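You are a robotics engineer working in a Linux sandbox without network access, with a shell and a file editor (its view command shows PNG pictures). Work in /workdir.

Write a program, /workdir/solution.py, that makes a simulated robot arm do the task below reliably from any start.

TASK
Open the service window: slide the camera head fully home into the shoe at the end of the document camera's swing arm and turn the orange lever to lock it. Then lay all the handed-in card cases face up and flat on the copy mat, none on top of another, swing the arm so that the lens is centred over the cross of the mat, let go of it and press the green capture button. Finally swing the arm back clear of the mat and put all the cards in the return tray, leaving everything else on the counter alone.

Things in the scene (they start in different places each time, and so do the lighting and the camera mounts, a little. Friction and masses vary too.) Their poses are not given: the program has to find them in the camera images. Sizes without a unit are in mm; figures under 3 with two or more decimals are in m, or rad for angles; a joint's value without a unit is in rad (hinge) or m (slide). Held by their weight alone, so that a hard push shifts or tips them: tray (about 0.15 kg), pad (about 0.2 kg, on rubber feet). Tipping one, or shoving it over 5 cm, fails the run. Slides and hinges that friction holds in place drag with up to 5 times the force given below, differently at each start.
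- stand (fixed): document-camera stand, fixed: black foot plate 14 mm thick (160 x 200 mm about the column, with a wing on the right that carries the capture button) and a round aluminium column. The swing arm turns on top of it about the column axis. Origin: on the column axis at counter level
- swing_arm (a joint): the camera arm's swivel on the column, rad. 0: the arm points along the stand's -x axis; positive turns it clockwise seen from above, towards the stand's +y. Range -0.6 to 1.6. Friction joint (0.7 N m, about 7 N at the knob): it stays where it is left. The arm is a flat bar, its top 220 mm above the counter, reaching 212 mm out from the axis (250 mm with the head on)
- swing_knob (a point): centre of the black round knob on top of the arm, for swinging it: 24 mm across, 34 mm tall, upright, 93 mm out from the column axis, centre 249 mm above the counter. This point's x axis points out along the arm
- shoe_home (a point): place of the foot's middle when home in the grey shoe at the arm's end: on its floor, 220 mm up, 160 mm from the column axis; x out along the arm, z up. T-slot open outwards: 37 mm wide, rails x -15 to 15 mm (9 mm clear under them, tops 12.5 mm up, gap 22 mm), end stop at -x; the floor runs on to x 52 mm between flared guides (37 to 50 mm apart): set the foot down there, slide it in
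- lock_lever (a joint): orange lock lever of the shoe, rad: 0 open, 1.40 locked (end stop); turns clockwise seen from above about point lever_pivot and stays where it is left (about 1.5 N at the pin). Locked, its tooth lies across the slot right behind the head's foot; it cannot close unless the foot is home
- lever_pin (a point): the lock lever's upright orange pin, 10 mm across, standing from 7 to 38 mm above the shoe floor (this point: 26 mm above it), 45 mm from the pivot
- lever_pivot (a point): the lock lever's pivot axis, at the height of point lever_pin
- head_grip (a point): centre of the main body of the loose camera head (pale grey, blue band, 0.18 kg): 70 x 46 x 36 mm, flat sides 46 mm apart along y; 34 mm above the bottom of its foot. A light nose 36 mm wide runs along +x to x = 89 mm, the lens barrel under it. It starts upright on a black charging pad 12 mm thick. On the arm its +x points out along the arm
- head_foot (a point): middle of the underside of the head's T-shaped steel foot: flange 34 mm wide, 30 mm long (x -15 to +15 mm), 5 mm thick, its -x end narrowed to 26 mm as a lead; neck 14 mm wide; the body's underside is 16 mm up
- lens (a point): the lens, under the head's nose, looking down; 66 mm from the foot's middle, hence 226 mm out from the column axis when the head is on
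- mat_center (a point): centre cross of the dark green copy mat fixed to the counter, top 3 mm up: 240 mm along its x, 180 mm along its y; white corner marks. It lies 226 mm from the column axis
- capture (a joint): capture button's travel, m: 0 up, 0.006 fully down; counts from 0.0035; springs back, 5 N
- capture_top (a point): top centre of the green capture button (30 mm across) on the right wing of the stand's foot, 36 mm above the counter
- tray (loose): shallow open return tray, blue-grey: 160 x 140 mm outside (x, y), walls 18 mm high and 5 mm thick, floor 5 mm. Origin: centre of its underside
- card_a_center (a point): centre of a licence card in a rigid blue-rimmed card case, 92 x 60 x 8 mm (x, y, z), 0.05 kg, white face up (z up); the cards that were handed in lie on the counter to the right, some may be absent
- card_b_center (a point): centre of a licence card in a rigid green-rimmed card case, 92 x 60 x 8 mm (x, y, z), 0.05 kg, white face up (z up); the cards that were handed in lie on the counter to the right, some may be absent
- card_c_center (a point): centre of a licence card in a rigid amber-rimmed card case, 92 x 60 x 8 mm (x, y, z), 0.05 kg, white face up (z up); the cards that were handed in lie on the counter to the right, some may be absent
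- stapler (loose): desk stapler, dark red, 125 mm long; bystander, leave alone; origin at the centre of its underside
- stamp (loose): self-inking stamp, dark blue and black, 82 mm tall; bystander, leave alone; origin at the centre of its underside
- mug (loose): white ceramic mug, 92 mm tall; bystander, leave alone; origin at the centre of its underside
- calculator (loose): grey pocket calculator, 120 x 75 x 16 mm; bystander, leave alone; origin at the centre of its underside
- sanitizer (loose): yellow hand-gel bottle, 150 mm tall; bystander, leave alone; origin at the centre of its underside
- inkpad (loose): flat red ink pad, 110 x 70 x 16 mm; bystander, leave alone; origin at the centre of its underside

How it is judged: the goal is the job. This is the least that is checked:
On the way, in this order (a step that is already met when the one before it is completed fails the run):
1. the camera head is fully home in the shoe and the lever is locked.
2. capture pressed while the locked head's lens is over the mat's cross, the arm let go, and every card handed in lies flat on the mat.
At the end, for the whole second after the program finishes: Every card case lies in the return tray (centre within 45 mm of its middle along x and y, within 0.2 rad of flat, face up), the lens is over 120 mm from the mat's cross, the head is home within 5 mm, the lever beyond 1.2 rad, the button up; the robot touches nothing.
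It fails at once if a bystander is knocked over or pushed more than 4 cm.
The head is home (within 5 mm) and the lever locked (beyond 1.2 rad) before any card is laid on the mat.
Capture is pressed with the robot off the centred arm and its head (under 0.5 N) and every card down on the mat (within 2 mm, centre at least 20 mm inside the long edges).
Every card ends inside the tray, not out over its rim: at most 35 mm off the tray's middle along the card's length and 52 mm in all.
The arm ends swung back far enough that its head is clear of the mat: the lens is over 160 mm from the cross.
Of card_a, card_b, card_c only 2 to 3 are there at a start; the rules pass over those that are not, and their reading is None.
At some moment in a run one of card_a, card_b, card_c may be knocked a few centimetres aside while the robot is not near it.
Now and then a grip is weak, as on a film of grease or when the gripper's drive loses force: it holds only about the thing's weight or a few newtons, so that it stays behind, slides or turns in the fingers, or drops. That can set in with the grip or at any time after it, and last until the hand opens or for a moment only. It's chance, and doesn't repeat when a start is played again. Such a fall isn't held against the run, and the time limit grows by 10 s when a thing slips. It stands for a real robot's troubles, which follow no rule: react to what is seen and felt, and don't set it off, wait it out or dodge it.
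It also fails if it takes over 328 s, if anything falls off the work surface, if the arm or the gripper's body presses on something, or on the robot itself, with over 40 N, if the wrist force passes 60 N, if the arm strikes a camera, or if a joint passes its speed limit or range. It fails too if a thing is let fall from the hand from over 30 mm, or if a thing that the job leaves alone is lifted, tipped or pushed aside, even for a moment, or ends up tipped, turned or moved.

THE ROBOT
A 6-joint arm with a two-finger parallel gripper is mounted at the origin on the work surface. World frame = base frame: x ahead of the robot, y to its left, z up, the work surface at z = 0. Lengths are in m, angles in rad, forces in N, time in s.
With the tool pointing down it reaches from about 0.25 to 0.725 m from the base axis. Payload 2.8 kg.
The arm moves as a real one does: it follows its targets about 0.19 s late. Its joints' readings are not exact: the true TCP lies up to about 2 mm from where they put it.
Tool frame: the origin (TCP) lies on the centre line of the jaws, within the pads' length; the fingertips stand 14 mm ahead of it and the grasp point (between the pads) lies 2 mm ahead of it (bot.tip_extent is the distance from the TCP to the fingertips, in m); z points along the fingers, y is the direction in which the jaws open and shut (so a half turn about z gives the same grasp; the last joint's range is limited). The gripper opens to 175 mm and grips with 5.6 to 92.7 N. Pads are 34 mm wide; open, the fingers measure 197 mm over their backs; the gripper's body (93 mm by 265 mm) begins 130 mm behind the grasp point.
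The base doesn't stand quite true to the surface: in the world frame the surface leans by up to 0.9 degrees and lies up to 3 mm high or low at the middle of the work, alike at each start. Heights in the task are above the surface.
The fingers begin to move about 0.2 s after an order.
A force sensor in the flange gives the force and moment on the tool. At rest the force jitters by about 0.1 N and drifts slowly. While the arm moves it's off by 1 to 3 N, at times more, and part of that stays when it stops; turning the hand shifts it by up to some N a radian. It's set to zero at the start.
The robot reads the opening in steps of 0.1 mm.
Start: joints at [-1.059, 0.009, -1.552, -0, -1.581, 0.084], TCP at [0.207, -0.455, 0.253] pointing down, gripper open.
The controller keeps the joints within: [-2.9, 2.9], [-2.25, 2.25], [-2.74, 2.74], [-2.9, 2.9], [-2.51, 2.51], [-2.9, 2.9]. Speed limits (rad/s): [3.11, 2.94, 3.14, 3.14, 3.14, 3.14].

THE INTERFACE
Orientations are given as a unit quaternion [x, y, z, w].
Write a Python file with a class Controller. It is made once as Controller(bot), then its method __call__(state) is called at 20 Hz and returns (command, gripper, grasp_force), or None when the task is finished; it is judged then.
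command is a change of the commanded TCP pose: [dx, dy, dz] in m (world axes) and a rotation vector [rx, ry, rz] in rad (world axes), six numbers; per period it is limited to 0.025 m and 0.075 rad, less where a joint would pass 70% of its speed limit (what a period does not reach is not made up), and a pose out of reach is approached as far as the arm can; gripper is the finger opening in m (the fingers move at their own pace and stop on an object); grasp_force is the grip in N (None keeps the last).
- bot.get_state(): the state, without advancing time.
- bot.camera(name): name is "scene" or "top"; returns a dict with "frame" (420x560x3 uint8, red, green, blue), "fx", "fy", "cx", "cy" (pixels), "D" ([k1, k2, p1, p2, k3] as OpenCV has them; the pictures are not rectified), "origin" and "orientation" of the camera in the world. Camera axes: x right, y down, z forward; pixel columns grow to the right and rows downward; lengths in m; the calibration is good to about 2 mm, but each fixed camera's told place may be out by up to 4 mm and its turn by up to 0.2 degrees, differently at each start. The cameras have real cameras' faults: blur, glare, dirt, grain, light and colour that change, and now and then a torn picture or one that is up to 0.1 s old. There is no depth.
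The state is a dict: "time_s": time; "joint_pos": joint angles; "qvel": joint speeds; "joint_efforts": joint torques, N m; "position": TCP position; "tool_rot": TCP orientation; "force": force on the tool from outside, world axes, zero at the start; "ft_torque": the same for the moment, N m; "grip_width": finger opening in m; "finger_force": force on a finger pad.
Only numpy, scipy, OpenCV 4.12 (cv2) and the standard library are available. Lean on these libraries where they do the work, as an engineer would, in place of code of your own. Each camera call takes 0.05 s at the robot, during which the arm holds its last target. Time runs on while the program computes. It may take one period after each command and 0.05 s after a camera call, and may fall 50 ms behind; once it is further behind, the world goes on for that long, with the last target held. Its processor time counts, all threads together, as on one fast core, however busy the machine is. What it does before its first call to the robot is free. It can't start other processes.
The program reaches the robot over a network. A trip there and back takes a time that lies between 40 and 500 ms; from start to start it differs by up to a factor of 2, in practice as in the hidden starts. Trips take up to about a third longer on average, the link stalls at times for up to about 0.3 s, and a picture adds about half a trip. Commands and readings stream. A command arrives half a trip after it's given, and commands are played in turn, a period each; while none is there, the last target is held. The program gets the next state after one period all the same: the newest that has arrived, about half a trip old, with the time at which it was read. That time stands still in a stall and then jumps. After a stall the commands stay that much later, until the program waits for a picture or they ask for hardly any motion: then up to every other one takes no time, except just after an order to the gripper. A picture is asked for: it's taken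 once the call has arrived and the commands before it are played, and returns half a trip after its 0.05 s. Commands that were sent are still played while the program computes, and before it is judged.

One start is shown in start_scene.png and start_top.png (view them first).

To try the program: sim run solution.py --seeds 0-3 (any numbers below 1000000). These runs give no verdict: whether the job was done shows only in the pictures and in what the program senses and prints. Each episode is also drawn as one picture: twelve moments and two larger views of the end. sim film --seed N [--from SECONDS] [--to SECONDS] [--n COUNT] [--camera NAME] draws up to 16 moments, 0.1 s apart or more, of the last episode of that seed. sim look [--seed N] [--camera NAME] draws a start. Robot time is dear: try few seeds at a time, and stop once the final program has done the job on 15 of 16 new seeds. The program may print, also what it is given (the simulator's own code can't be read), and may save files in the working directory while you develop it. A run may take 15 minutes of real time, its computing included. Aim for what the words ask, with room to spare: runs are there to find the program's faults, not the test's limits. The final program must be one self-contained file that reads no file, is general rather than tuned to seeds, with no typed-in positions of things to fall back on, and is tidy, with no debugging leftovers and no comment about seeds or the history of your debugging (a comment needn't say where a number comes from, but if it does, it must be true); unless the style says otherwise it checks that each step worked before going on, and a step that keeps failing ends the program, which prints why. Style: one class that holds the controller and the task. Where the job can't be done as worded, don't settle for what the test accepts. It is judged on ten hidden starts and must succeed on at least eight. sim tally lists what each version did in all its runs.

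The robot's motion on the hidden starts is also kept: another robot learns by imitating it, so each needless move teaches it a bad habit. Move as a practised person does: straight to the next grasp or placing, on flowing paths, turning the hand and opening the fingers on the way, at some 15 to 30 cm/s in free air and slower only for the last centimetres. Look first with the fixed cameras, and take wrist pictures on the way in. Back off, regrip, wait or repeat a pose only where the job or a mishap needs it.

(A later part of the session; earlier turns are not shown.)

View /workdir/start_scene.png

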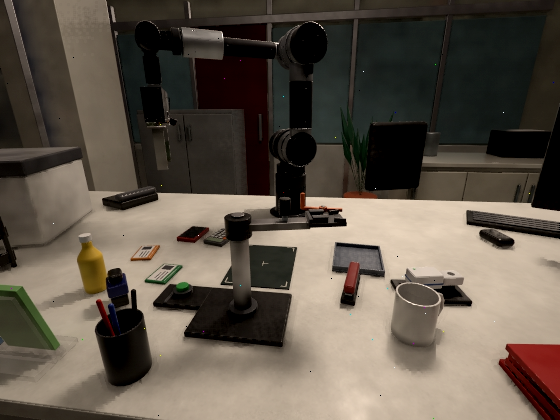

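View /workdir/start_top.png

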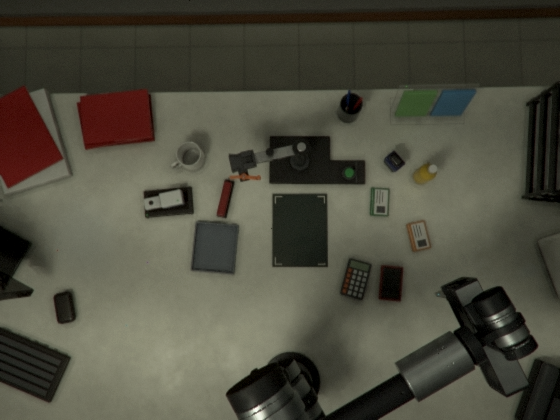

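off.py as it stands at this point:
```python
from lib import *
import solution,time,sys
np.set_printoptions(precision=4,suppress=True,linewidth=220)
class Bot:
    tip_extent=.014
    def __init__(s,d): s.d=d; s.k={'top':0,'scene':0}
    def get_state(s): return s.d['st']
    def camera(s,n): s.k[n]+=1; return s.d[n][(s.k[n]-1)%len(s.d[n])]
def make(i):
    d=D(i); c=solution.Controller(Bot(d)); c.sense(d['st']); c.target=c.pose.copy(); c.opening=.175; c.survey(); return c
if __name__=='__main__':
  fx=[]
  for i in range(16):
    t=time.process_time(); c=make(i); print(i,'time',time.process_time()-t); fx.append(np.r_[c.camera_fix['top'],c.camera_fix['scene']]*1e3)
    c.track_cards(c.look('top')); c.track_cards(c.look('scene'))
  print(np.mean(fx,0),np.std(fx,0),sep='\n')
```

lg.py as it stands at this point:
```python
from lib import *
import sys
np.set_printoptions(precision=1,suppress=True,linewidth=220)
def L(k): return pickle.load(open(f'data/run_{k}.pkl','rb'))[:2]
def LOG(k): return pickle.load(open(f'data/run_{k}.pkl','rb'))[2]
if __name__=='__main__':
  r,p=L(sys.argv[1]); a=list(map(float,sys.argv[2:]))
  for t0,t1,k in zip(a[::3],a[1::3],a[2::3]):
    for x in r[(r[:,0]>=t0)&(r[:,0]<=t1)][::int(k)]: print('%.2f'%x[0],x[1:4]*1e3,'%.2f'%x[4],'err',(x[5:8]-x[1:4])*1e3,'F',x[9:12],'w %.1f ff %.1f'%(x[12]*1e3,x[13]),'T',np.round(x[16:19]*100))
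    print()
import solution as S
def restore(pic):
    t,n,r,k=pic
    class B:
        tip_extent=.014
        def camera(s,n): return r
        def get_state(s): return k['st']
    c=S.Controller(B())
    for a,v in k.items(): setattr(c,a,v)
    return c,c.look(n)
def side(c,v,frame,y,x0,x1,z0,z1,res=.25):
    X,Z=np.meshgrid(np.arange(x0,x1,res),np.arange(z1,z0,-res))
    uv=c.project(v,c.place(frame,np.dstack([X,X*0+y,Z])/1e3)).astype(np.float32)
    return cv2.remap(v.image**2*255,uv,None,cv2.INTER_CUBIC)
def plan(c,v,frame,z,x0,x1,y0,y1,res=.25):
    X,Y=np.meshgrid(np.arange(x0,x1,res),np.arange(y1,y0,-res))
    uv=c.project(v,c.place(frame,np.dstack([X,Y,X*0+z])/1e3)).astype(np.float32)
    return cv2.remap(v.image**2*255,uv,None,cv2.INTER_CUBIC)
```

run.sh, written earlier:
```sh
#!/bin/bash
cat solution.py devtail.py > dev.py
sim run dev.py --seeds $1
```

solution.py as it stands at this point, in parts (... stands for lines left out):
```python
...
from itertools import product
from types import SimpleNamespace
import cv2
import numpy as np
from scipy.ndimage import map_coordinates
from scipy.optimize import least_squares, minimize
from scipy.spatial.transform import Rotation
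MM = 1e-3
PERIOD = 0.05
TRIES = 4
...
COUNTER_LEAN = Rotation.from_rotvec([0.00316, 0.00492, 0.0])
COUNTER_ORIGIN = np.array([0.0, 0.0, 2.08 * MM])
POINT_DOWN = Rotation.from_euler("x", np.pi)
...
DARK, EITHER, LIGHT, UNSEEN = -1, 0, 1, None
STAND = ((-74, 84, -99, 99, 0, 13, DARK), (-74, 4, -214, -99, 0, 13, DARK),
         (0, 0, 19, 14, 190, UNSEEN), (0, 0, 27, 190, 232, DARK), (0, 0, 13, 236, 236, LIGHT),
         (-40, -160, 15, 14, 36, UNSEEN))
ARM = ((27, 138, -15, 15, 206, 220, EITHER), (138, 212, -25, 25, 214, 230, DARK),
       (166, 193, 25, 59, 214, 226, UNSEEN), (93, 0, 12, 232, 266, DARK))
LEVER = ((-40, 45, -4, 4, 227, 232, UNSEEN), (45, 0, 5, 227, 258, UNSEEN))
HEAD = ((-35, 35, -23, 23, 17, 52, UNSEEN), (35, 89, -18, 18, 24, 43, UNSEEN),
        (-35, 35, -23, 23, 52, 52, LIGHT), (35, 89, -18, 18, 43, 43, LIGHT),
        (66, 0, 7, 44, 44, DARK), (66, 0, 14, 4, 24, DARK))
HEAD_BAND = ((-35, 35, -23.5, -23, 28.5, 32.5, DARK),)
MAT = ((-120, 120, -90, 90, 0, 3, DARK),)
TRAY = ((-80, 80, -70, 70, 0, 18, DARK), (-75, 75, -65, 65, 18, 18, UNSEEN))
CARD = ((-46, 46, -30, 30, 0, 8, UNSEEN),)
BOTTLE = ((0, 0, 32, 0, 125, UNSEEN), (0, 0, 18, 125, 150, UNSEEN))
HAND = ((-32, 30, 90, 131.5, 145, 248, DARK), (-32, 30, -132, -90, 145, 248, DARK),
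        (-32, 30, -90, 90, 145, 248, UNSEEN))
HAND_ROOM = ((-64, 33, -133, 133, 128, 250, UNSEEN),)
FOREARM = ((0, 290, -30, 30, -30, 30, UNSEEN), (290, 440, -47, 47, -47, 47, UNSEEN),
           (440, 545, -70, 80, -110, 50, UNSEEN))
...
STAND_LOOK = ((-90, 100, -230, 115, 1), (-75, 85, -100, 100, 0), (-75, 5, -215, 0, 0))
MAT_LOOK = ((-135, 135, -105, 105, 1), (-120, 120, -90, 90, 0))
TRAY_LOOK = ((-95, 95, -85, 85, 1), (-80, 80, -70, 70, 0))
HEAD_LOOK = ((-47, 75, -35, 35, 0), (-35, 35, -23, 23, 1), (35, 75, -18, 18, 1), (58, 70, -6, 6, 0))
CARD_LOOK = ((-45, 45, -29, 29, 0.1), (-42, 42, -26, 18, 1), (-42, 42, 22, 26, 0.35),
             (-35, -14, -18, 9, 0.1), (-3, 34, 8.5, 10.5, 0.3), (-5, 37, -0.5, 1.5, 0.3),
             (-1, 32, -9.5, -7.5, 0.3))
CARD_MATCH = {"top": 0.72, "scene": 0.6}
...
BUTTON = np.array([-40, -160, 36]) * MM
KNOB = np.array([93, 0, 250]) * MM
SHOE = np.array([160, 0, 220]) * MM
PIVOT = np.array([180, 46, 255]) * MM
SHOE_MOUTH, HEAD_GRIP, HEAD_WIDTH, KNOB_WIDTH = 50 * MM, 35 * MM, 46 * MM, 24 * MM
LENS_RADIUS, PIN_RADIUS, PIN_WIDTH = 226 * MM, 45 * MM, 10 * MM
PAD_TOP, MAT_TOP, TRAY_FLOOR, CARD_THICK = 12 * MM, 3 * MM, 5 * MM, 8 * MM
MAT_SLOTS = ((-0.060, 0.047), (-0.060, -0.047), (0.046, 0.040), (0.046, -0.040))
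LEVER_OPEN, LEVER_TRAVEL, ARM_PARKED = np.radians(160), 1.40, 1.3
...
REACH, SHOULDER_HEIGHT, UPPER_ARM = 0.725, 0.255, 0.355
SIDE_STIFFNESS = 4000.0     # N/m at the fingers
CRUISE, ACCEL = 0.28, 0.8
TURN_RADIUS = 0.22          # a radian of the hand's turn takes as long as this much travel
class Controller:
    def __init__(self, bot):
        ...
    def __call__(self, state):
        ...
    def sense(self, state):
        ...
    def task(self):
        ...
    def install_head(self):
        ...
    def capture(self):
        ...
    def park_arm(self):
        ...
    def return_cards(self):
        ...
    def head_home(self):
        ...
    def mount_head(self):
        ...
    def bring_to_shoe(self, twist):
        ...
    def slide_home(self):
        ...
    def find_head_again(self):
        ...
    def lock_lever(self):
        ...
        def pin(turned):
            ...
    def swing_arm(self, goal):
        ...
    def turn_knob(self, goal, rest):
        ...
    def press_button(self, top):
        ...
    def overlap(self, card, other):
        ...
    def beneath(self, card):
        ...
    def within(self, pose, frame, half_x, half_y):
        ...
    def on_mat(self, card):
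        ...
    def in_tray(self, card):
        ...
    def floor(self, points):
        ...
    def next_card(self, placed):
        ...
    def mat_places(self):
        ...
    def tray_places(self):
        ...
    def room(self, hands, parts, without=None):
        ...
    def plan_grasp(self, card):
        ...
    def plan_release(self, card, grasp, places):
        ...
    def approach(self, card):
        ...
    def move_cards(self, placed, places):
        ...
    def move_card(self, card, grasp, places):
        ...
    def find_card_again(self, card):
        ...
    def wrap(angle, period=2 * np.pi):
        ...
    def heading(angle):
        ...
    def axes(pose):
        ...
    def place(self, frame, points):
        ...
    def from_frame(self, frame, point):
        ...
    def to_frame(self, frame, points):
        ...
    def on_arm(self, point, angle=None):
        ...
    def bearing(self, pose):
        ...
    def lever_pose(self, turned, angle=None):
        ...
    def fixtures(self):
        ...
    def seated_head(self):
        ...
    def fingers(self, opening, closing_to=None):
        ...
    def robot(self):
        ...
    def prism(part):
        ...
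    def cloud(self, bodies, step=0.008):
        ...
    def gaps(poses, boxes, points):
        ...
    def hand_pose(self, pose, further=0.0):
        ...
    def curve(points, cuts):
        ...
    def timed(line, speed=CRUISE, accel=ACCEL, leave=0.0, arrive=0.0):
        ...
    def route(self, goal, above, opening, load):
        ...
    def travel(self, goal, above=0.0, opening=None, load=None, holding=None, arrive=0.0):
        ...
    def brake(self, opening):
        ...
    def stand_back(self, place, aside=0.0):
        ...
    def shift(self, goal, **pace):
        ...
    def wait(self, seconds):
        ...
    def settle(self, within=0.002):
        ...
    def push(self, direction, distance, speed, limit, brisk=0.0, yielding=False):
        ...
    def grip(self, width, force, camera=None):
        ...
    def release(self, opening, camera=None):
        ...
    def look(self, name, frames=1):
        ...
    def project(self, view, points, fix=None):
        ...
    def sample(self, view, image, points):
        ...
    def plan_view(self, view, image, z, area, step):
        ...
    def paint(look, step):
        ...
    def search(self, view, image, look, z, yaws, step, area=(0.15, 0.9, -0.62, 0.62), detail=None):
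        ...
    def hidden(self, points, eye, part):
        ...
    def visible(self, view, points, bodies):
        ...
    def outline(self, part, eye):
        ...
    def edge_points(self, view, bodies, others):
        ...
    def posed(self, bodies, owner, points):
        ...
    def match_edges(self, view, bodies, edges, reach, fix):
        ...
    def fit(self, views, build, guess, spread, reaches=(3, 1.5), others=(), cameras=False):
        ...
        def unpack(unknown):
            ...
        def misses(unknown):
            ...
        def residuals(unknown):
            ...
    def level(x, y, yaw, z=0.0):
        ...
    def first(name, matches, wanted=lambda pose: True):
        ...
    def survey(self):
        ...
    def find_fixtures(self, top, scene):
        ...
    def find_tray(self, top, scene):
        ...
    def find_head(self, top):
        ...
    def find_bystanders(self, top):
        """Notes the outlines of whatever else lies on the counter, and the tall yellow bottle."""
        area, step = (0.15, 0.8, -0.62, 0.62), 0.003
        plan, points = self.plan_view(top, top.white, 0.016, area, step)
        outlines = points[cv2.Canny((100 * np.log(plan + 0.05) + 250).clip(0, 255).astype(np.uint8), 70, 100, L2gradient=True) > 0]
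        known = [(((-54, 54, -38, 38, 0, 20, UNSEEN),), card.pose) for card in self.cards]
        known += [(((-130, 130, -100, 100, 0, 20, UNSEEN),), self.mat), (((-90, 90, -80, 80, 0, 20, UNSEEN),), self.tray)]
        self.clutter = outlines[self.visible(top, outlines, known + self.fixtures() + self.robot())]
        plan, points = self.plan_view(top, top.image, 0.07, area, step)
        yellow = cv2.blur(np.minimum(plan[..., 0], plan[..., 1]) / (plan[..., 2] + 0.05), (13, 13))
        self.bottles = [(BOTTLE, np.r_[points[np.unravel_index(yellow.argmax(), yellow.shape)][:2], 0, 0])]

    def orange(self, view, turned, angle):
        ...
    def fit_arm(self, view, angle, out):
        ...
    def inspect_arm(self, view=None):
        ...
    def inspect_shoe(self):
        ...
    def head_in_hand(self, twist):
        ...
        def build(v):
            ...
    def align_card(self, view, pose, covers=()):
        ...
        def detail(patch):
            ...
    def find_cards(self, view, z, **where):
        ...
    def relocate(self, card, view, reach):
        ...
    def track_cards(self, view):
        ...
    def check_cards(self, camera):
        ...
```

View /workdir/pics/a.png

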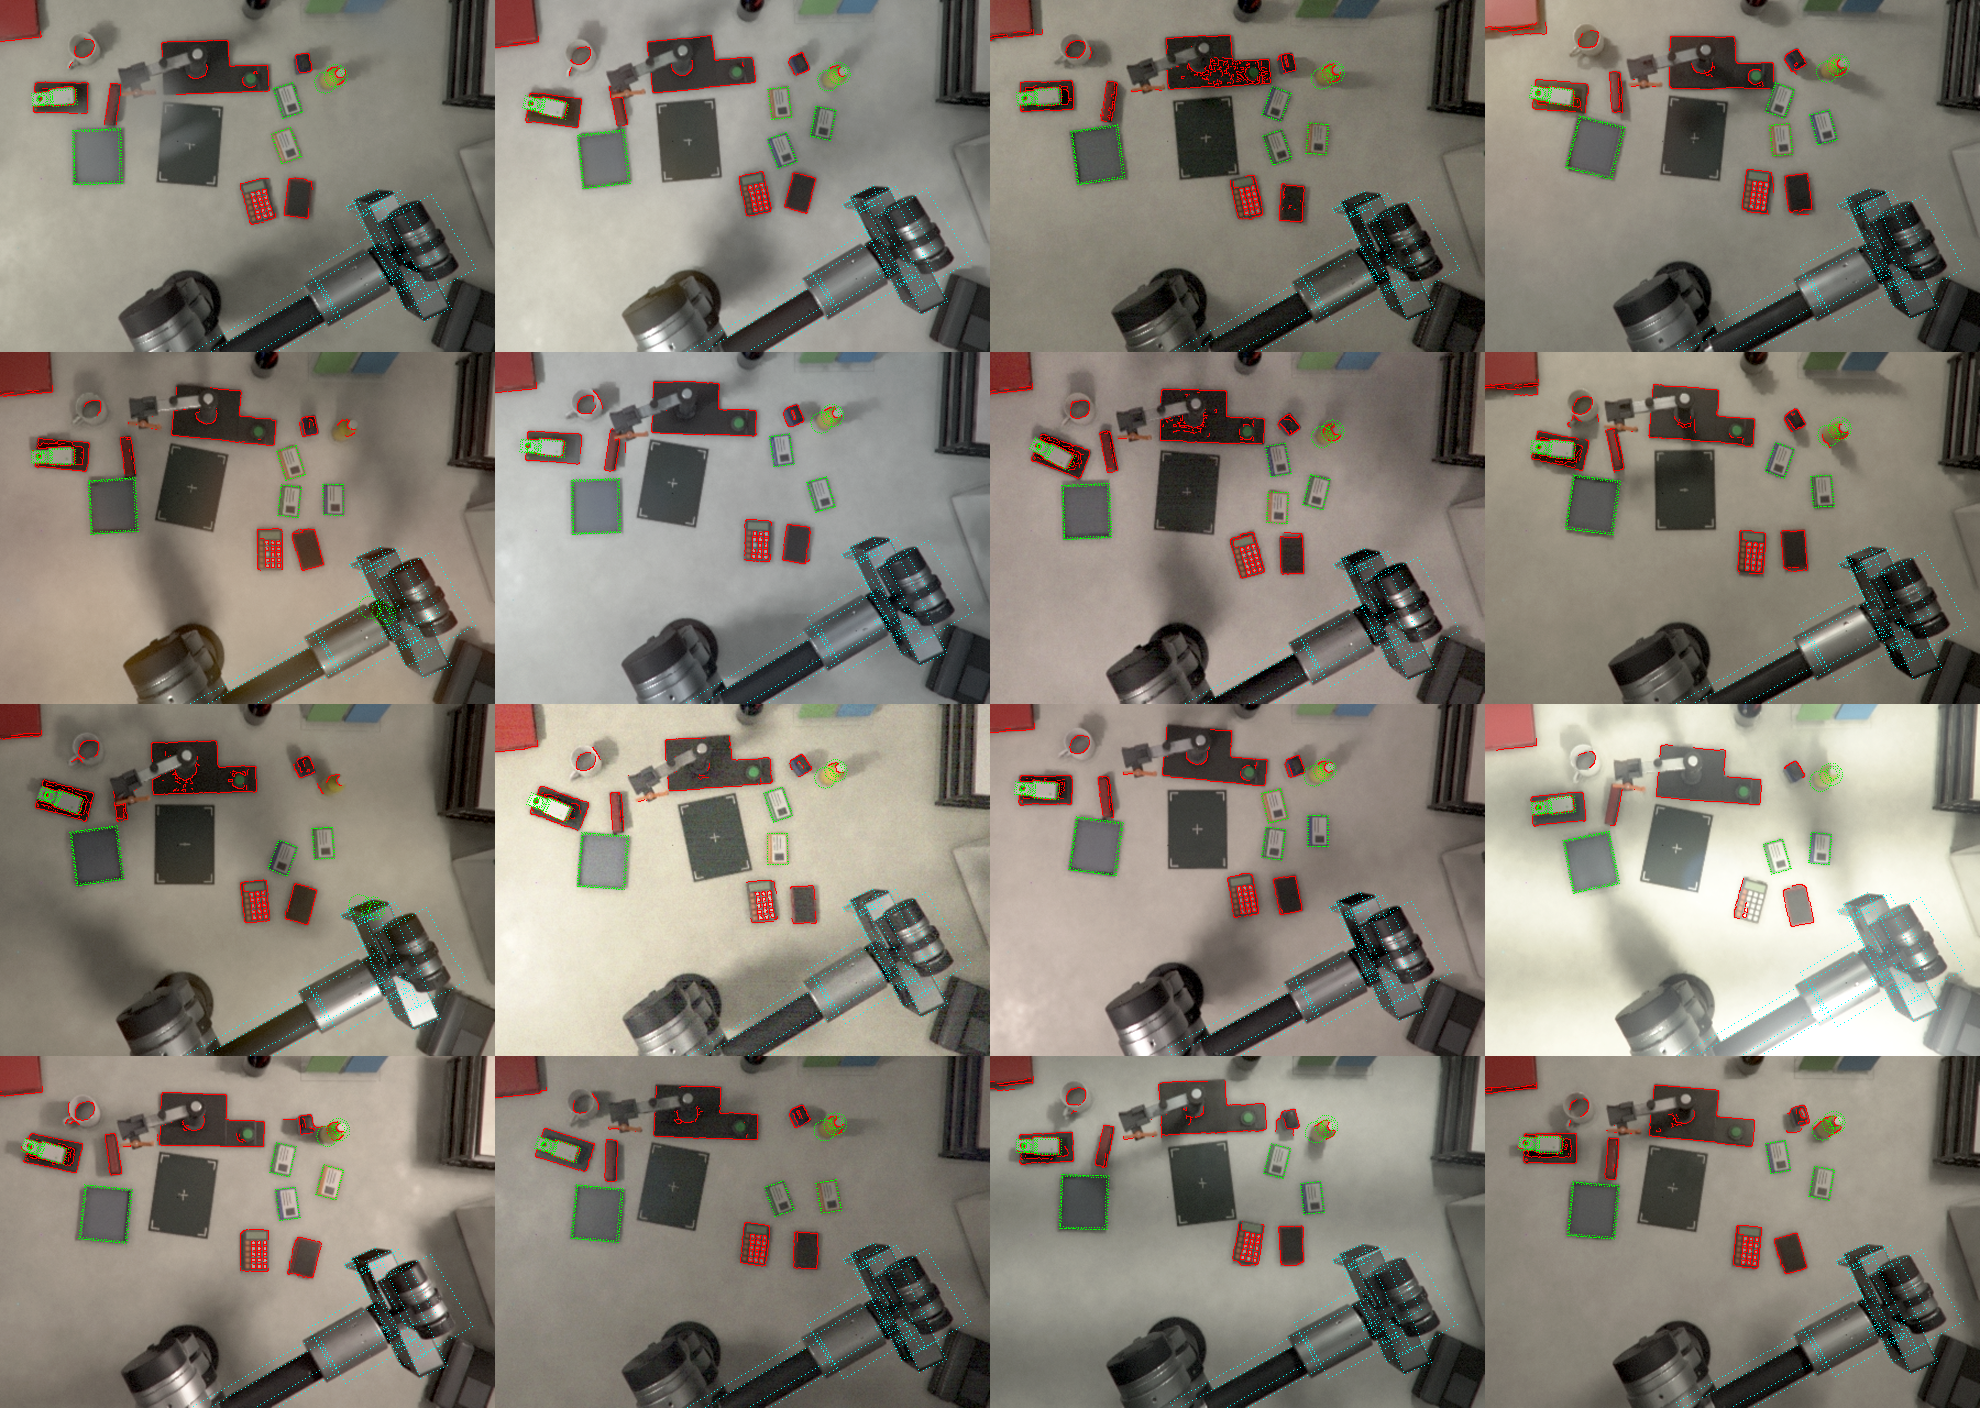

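```bash
cd /workdir; python3 - <<'E'
s=open('solution.py').read()
s=s.replace("""        yellow = cv2.blur(np.minimum(plan[..., 0], plan[..., 1]) / (plan[..., 2] + 0.05), (13, 13))""","""        plan = plan / np.median(plan, axis=(0, 1))
        yellow = cv2.GaussianBlur(np.minimum(plan[..., 0], plan[..., 1]) - plan[..., 2], (0, 0), 5)""")
open('solution.py','w').write(s)
E
cat > t4.py <<'E'
from off import *
solution.print=lambda *a:None
print(np.array([make(i).bottles[0][1][:2] for i in range(16)]).T)
E
python3 t4.py; ./run.sh 0-1
```

```text
[[ 0.642  0.645  0.666  0.669  0.663  0.666  0.645  0.651  0.648  0.663  0.666  0.663  0.657  0.657  0.648  0.666]
 [-0.41  -0.434 -0.434 -0.425 -0.428 -0.416 -0.428 -0.431 -0.419 -0.428 -0.41  -0.422 -0.419 -0.416 -0.41  -0.425]]
seed 0: stopped at 72.64 s: the force at the wrist passed 60 N (72.64 s, 0.68 s of it while the program computed)
  peaks (forces smoothed over 0.04 s; joint_speed as a share of its limit): {'wrist_N': 60.19, 'joint_speed': 0.41}
  printed:
    0.00 survey [ 0.684 -0.023  0.     0.035] [ 0.459 -0.004  0.    -0.086] 1.872 [0.423 0.27  0.    0.033] [0.596 0.363 0.012 1.658] [array([ 0.588, -0.296,  0.   ,  0.302]), array([ 0.453, -0.289,  0.   ,  0.333])] [array([ 0.642, -0.41 ,  0.   ,  0.   ])]
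    9.57 in hand share 0.907
    9.57 in hand [ 2.252  0.    -0.997] 0.005
    10.88 floor True [ 0.108 -0.27  -0.147  0.003]
    12.88 home True -0.493 [-2.745  0.04  36.643]
    12.93 shoe [-0.001 -0.   ] 0.736
    12.93 seen -0.164
    17.02 lever True 2.660 1.507
    19.69 inspect [-0.004  0.001] 0.583
    19.69 lever seen 1.425
    20.94 card grip [ 0.251 -0.423  1.077  0.043] 0.060 0.008
    27.54 card grip [ 0.26  -0.358  0.884 -0.052] 0.092 0.008
    34.00 knob [-1.223 -0.36   1.392] [-0.319 -0.038  0.881]
    37.10 swung -0.005 [ 0.371 11.5    1.307]
    40.11 inspect [-0. -0.] 0.706
    40.11 lever seen 0.750
    40.11 lens -1.202
    41.46 button 4.891 4.199
    44.80 knob [-0.991 -1.441  1.667] [-0.242  0.18   0.954]
    47.34 swung 0.005 [-5.197 -1.503  1.56 ]
    52.11 card grip [ 0.316 -0.368  1.035 -0.058] 0.060 0.008
    57.36 card grip [ 0.299 -0.252  1.02  -0.004] 0.060 0.008
    63.69 Little room beside the card: feeling the way down.
    68.40 card grip [ 0.127 -0.31   0.55   0.007] 0.061 0.000
seed 1: ran (71.21 s, 0.84 s of it while the program computed)
  peaks (forces smoothed over 0.04 s; joint_speed as a share of its limit): {'wrist_N': 20.04, 'joint_speed': 0.38}
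  printed:
    0.00 survey [0.7   0.007 0.    0.091] [ 0.475 -0.007  0.     0.063] 1.951 [0.422 0.248 0.    0.099] [0.573 0.388 0.012 1.34 ] [array([ 0.438, -0.286,  0.   ,  0.32 ]), array([ 0.581, -0.285,  0.   ,  0.088]), array([ 0.518, -0.413,  0.   , -0.231])] [array([ 0.645, -0.434,  0.   ,  0.   ])]
    9.80 in hand share 0.816
    9.80 in hand [ 2.756  0.    -1.771] -0.000
    11.22 floor True [ 0.109 -0.269 -0.917  0.042]
    13.32 home True -1.875 [-4.632 -0.002 36.808]
    13.37 shoe [-0.004 -0.001] 0.791
    13.37 seen -1.290
    17.63 lever True 5.880 0.559
    20.40 inspect [-0.003 -0.   ] 0.503
    20.40 lever seen 1.475
    21.66 card grip [ 0.29  -0.391  1.083  0.05 ] 0.060 0.008
    27.19 card grip [ 0.323 -0.354  1.193  0.056] 0.060 0.008
    32.59 card grip [ 0.313 -0.415  1.222  0.021] 0.060 0.008
    38.83 knob [-0.46  -0.34   1.371] [ 0.058 -1.359  1.03 ]
    41.42 swung -0.005 [ 3.518 15.826  3.799]
    44.48 inspect [-0.003  0.   ] 0.669
    44.48 lever seen 0.200
    44.48 lens -1.753
    45.86 button 4.912 5.361
    49.18 knob [-0.257 -1.107  2.611] [-0.195  0.343  1.003]
    51.23 swung 0.005 [-12.99   -6.001   2.982]
    51.39 A card has been moved.
    51.39   moved 2 [-24.162  42.946  -0.    365.557]
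    55.96 card grip [ 0.34  -0.283  1.085  0.04 ] 0.060 0.008
    60.81 card grip [ 0.31  -0.275  1.067  0.045] 0.060 0.008
    65.91 card grip [ 0.32  -0.181  1.102 -0.075] 0.060 0.008
    69.77 Done: the cards are captured and lie in the tray.
    log 380180
seed 0 drawn, picture: /workdir/pics/film_22_0.png
seed 1 drawn, picture: /workdir/pics/film_22_1.png
2 run
```

View /workdir/pics/film_22_0.png

```bash
cd /workdir; python3 -c "
from lg import *
print('\n'.join(LOG('395980')[-50:])); print('\n'.join(l for l in LOG('380180') if 'route' in l))"; python3 lg.py 395980 71 73 2
```

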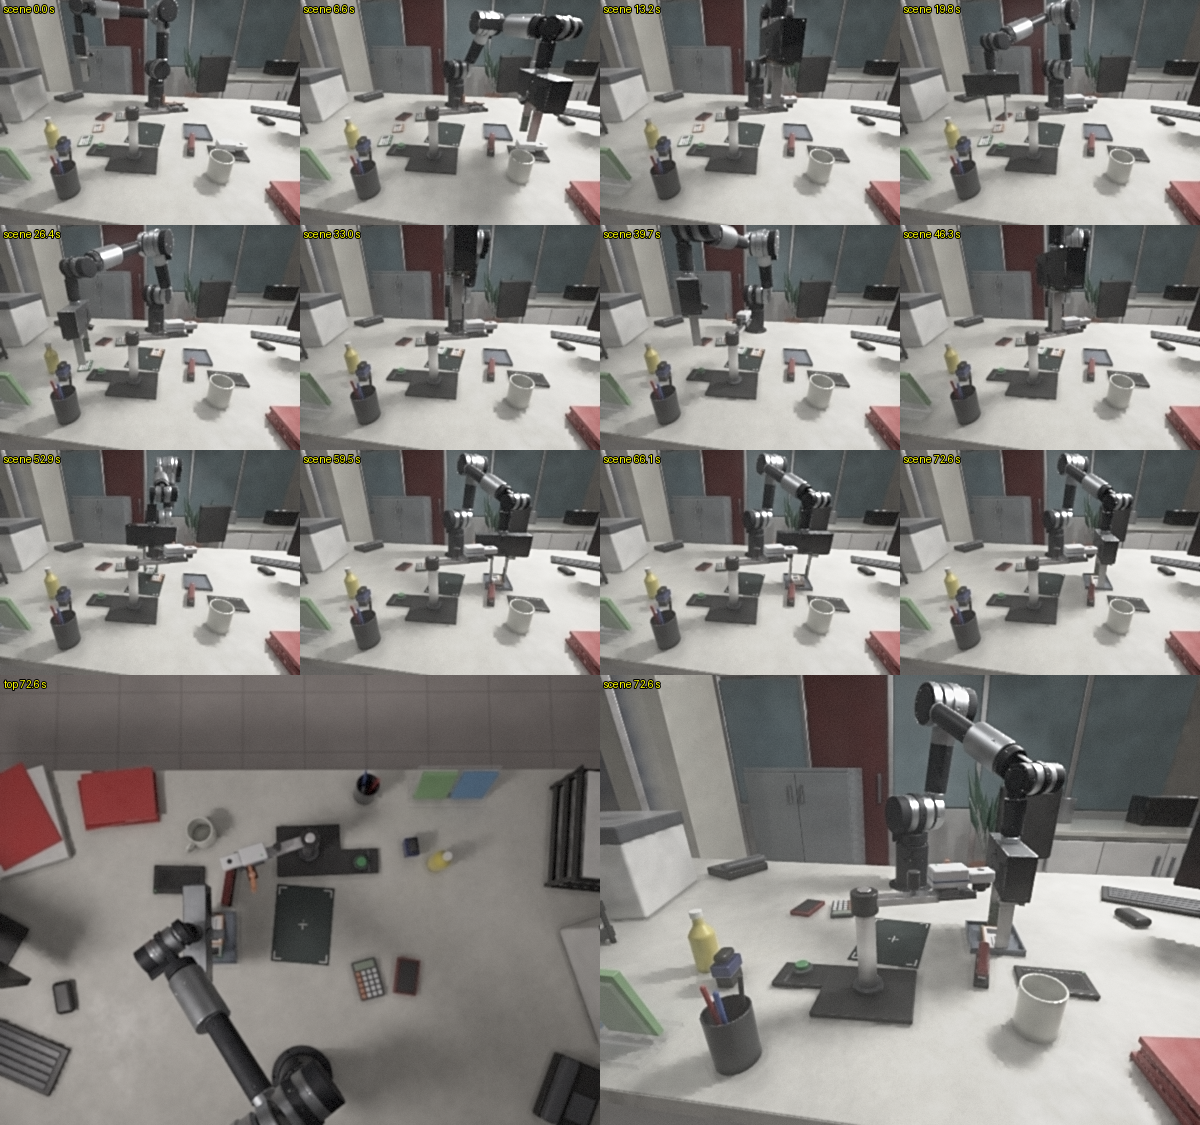

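```text
40.11   track scene 0 0.840 0.800 [-2.1 -0.6  0.  -2.3]
40.11   track top 1 0.910 1.000 [0. 0. 0. 0.]
40.11   track top 0 0.940 0.970 [0. 0. 0. 0.]
40.11 inspect [-0. -0.] 0.706
40.11 lever seen 0.750
40.11 lens -1.202
41.46 button 4.891 4.199
41.46 route 0.004 [[0.649, -0.184, 0.26, -1.099], [0.62, -0.1, 0.283, -0.595], [0.591, -0.015, 0.306, -0.091]]
44.31   track top 1 0.000 0.040 [0. 0. 0. 0.]
44.31   track top 0 0.940 0.500 [ 0.  -0.2  0.   3.5]
44.80 knob [-0.991 -1.441  1.667] [-0.242  0.18   0.954]
47.34 swung 0.005 [-5.197 -1.503  1.56 ]
47.56   track top 1 0.920 0.430 [-0.2  0.2  0.  -1.2]
47.56   track top 0 0.940 1.000 [ 0.  -0.2  0.  -3.4]
47.77 route 0.011 [[0.655, 0.066, 0.308, -1.265], [0.526, 0.01, 0.312, -0.679], [0.396, -0.046, 0.315, -0.093]]
50.73   track scene 1 0.870 1.000 [-1.7 -0.1  0.   3. ]
50.73   track scene 0 0.810 0.800 [-2.  -0.3  0.  -0.1]
51.73   track top 1 0.000 0.000 [0. 0. 0. 0.]
52.11 card grip [ 0.316 -0.368  1.035 -0.058] 0.060 0.008
52.11 route 0.081 [[0.396, -0.046, 0.058, -0.093], [0.409, 0.112, 0.061, -0.03], [0.423, 0.27, 0.063, 0.033]]
54.36   track top 1 0.910 1.000 [0. 0. 0. 0.]
54.36   track top 0 0.000 0.000 [0. 0. 0. 0.]
54.63 route 0.082 [[0.423, 0.27, 0.061, 0.033], [0.414, 0.159, 0.071, -0.031], [0.405, 0.048, 0.08, -0.095]]
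55.98   track scene 1 0.870 1.000 [-2.  -0.1  0.  -2.1]
55.98   track scene 0 0.890 1.000 [-17.4   3.6   0.   -1.6]
55.98   track scene 1 0.860 1.000 [-1.8 -0.   0.   2.4]
55.98   track scene 0 0.910 1.000 [-16.5   2.2   0.  -62. ]
55.98   track scene 1 0.850 1.000 [-1.8 -0.   0.   3.6]
55.98   track scene 0 0.910 1.000 [-0.2 -0.1  0.   1.9]
56.99   track top 0 0.920 1.000 [ 2.9 -1.2  0.  -3.6]
57.36 card grip [ 0.299 -0.252  1.02  -0.004] 0.060 0.008
57.36 route 0.082 [[0.405, 0.048, 0.058, -0.095], [0.414, 0.159, 0.061, -0.031], [0.423, 0.27, 0.063, 0.033]]
59.97   track top 0 0.000 0.000 [0. 0. 0. 0.]
59.97   track top 1 0.000 0.000 [0. 0. 0. 0.]
60.19 route 0.043 [[0.423, 0.27, 0.061, 0.033], [0.423, 0.275, 0.072, 0.819], [0.423, 0.28, 0.082, 1.604]]
61.93   track scene 0 0.000 0.080 [0. 0. 0. 0.]
61.93   track scene 1 0.880 0.870 [-12.5   7.4   0.   45.2]
61.93 route 0.049 [[0.423, 0.28, 0.06, 1.604], [0.417, 0.279, 0.072, 0.842], [0.411, 0.277, 0.082, 0.079]]
63.69   track scene 0 0.000 0.010 [0. 0. 0. 0.]
63.69   track scene 1 0.810 1.000 [ -0.2  -0.3   0.  -13.5]
63.69 Little room beside the card: feeling the way down.
67.87   track top 0 0.000 0.000 [0. 0. 0. 0.]
68.40 card grip [ 0.127 -0.31   0.55   0.007] 0.061 0.000
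68.40 route 1.000 [[0.411, 0.277, 0.06, 0.079], [0.417, 0.274, 0.062, 0.056], [0.423, 0.27, 0.063, 0.033]]
69.64   track top 0 0.000 0.000 [0. 0. 0. 0.]
69.64   track top 1 0.000 0.000 [0. 0. 0. 0.]
69.91 route 0.043 [[0.423, 0.27, 0.061, 0.033], [0.423, 0.275, 0.072, 0.819], [0.423, 0.28, 0.082, 1.604]]
71.67   track scene 0 0.000 0.080 [0. 0. 0. 0.]
71.67   track scene 1 0.810 0.850 [  1.3   4.    0.  -35.1]
72.43   track top 0 0.000 0.190 [0. 0. 0. 0.]
0.00 route 0.018 [[0.206, -0.454, 0.252, -1.143], [0.39, -0.033, 0.284, 0.099], [0.573, 0.388, 0.315, 1.34]]
7.41 route 0.001 [[0.573, 0.388, 0.21, 1.34], [0.597, 0.295, 0.252, 1.646], [0.622, 0.202, 0.293, 1.951]]
13.78 route 0.006 [[0.642, 0.151, 0.313, 1.951], [0.617, 0.132, 0.305, 1.425], [0.592, 0.113, 0.297, 0.898]]
17.68 route 0.015 [[0.542, 0.151, 0.312, 0.898], [0.49, -0.068, 0.195, 0.613], [0.438, -0.286, 0.078, 0.328]]
21.66 route 0.101 [[0.438, -0.286, 0.056, 0.328], [0.425, -0.125, 0.058, 0.196], [0.412, 0.036, 0.061, 0.063]]
24.18 route 0.046 [[0.412, 0.036, 0.059, 0.063], [0.496, -0.124, 0.068, 0.076], [0.581, -0.285, 0.078, 0.088]]
27.19 route 0.025 [[0.581, -0.285, 0.056, 0.088], [0.499, -0.171, 0.058, 0.076], [0.418, -0.058, 0.061, 0.063]]
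29.57 route 0.088 [[0.418, -0.058, 0.059, 0.063], [0.468, -0.235, 0.068, -0.087], [0.518, -0.413, 0.078, -0.237]]
32.59 route 0.063 [[0.518, -0.413, 0.056, -0.237], [0.52, -0.228, 0.058, -0.087], [0.523, -0.044, 0.061, 0.063]]
35.26 route 0.002 [[0.523, -0.044, 0.26, 0.063], [0.554, 0.023, 0.283, -0.567], [0.666, 0.094, 0.306, -1.198]]
41.83 route 0.004 [[0.608, 0.002, 0.308, 0.063], [0.641, -0.077, 0.284, -0.49], [0.675, -0.156, 0.26, -1.043]]
45.86 route 0.003 [[0.675, -0.156, 0.26, -1.043], [0.641, -0.077, 0.283, -0.494], [0.607, 0.002, 0.306, 0.055]]
51.39 route 0.009 [[0.666, 0.095, 0.308, -1.209], [0.539, 0.066, 0.312, -0.537], [0.411, 0.038, 0.315, 0.135]]
55.96 route 0.104 [[0.411, 0.038, 0.058, 0.135], [0.417, 0.143, 0.061, 0.117], [0.422, 0.248, 0.063, 0.099]]
58.02 route 0.102 [[0.422, 0.248, 0.061, 0.099], [0.419, 0.095, 0.071, 0.114], [0.416, -0.058, 0.08, 0.13]]
60.81 route 0.101 [[0.416, -0.058, 0.058, 0.13], [0.419, 0.095, 0.065, 0.114], [0.422, 0.248, 0.071, 0.099]]
63.27 route 0.057 [[0.422, 0.248, 0.069, 0.099], [0.461, 0.123, 0.075, 0.262], [0.499, -0.001, 0.08, 0.426]]
65.91 route 0.057 [[0.499, -0.001, 0.058, 0.426], [0.461, 0.123, 0.069, 0.262], [0.422, 0.248, 0.079, 0.099]]
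68.27 route 0.114 [[0.422, 0.248, 0.077, 0.099], [0.336, 0.197, 0.094, 0.099], [0.25, 0.147, 0.11, 0.099]]
71.01 [424.5 271.6  70.1] 0.68 err [-1.6  4.7  4.9] F [-7.9 -6.8 -1.4] w 112.0 ff 0.0 T [-24.  25.   9.]
71.12 [424.5 272.4  72. ] 0.82 err [-1.7  4.8  4.7] F [-7.5 -7.2 -0.2] w 112.0 ff 0.0 T [-26.  25.   9.]
71.22 [424.5 273.2  73.7] 0.94 err [-1.7  4.8  4.2] F [-7.6 -8.5 -0.7] w 112.0 ff 0.0 T [-28.  26.  11.]
71.32 [424.5 273.9  75.5] 1.07 err [-1.7  4.8  1.9] F [-6.5 -8.3 -0.7] w 112.0 ff 0.0 T [-32.  23.  11.]
71.42 [424.6 274.7  77. ] 1.20 err [-1.8  4.6 -2.7] F [-5.5 -9.   0.5] w 112.0 ff 0.0 T [-33.  23.  12.]
71.52 [424.8 275.6  77.9] 1.32 err [-2.   4.1 -9.5] F [-5.3 -9.7  0.3] w 112.0 ff 0.0 T [-34.  19.  12.]
71.61 [424.6 276.1  78. ] 1.42 err [ -1.8   3.7 -17.5] F [ -5.5 -11.2   0.2] w 112.0 ff 0.0 T [-38.  19.  13.]
71.83 [425.8 278.   70.5] 1.57 err [ -3.    1.9 -20.4] F [ -4.8 -11.2  -0.6] w 112.0 ff 0.0 T [-38.  17.  12.]
71.93 [425.3 278.   66. ] 1.59 err [ -2.5   1.8 -28.6] F [ -5.2 -11.4   0.9] w 112.0 ff 0.0 T [-41.  18.  13.]
72.04 [425.2 278.9  59.2] 1.60 err [ -2.4   0.9 -29.8] F [ -4.8 -11.7   2.4] w 112.0 ff 0.0 T [-37.  17.  12.]
72.14 [424.3 279.   48.4] 1.60 err [ -1.6   0.8 -23.8] F [ -4.5 -10.7   0.4] w 112.0 ff 0.0 T [-37.  16.  11.]
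72.24 [423.3 278.6  37.6] 1.60 err [ -0.5   1.2 -15.6] F [ -4.9 -11.    0. ] w 112.0 ff 0.0 T [-39.  17.  12.]
72.34 [422.9 278.8  30.1] 1.60 err [-0.1  1.  -9.6] F [ -3.9 -11.8  -0.1] w 112.0 ff 0.1 T [-38.  12.  12.]
72.43 [423.9 279.8  27. ] 1.60 err [-1.1  0.  -6.5] F [-13.2 -16.6  56.5] w 112.0 ff 20.8 T [-152.   22.   -4.]
```

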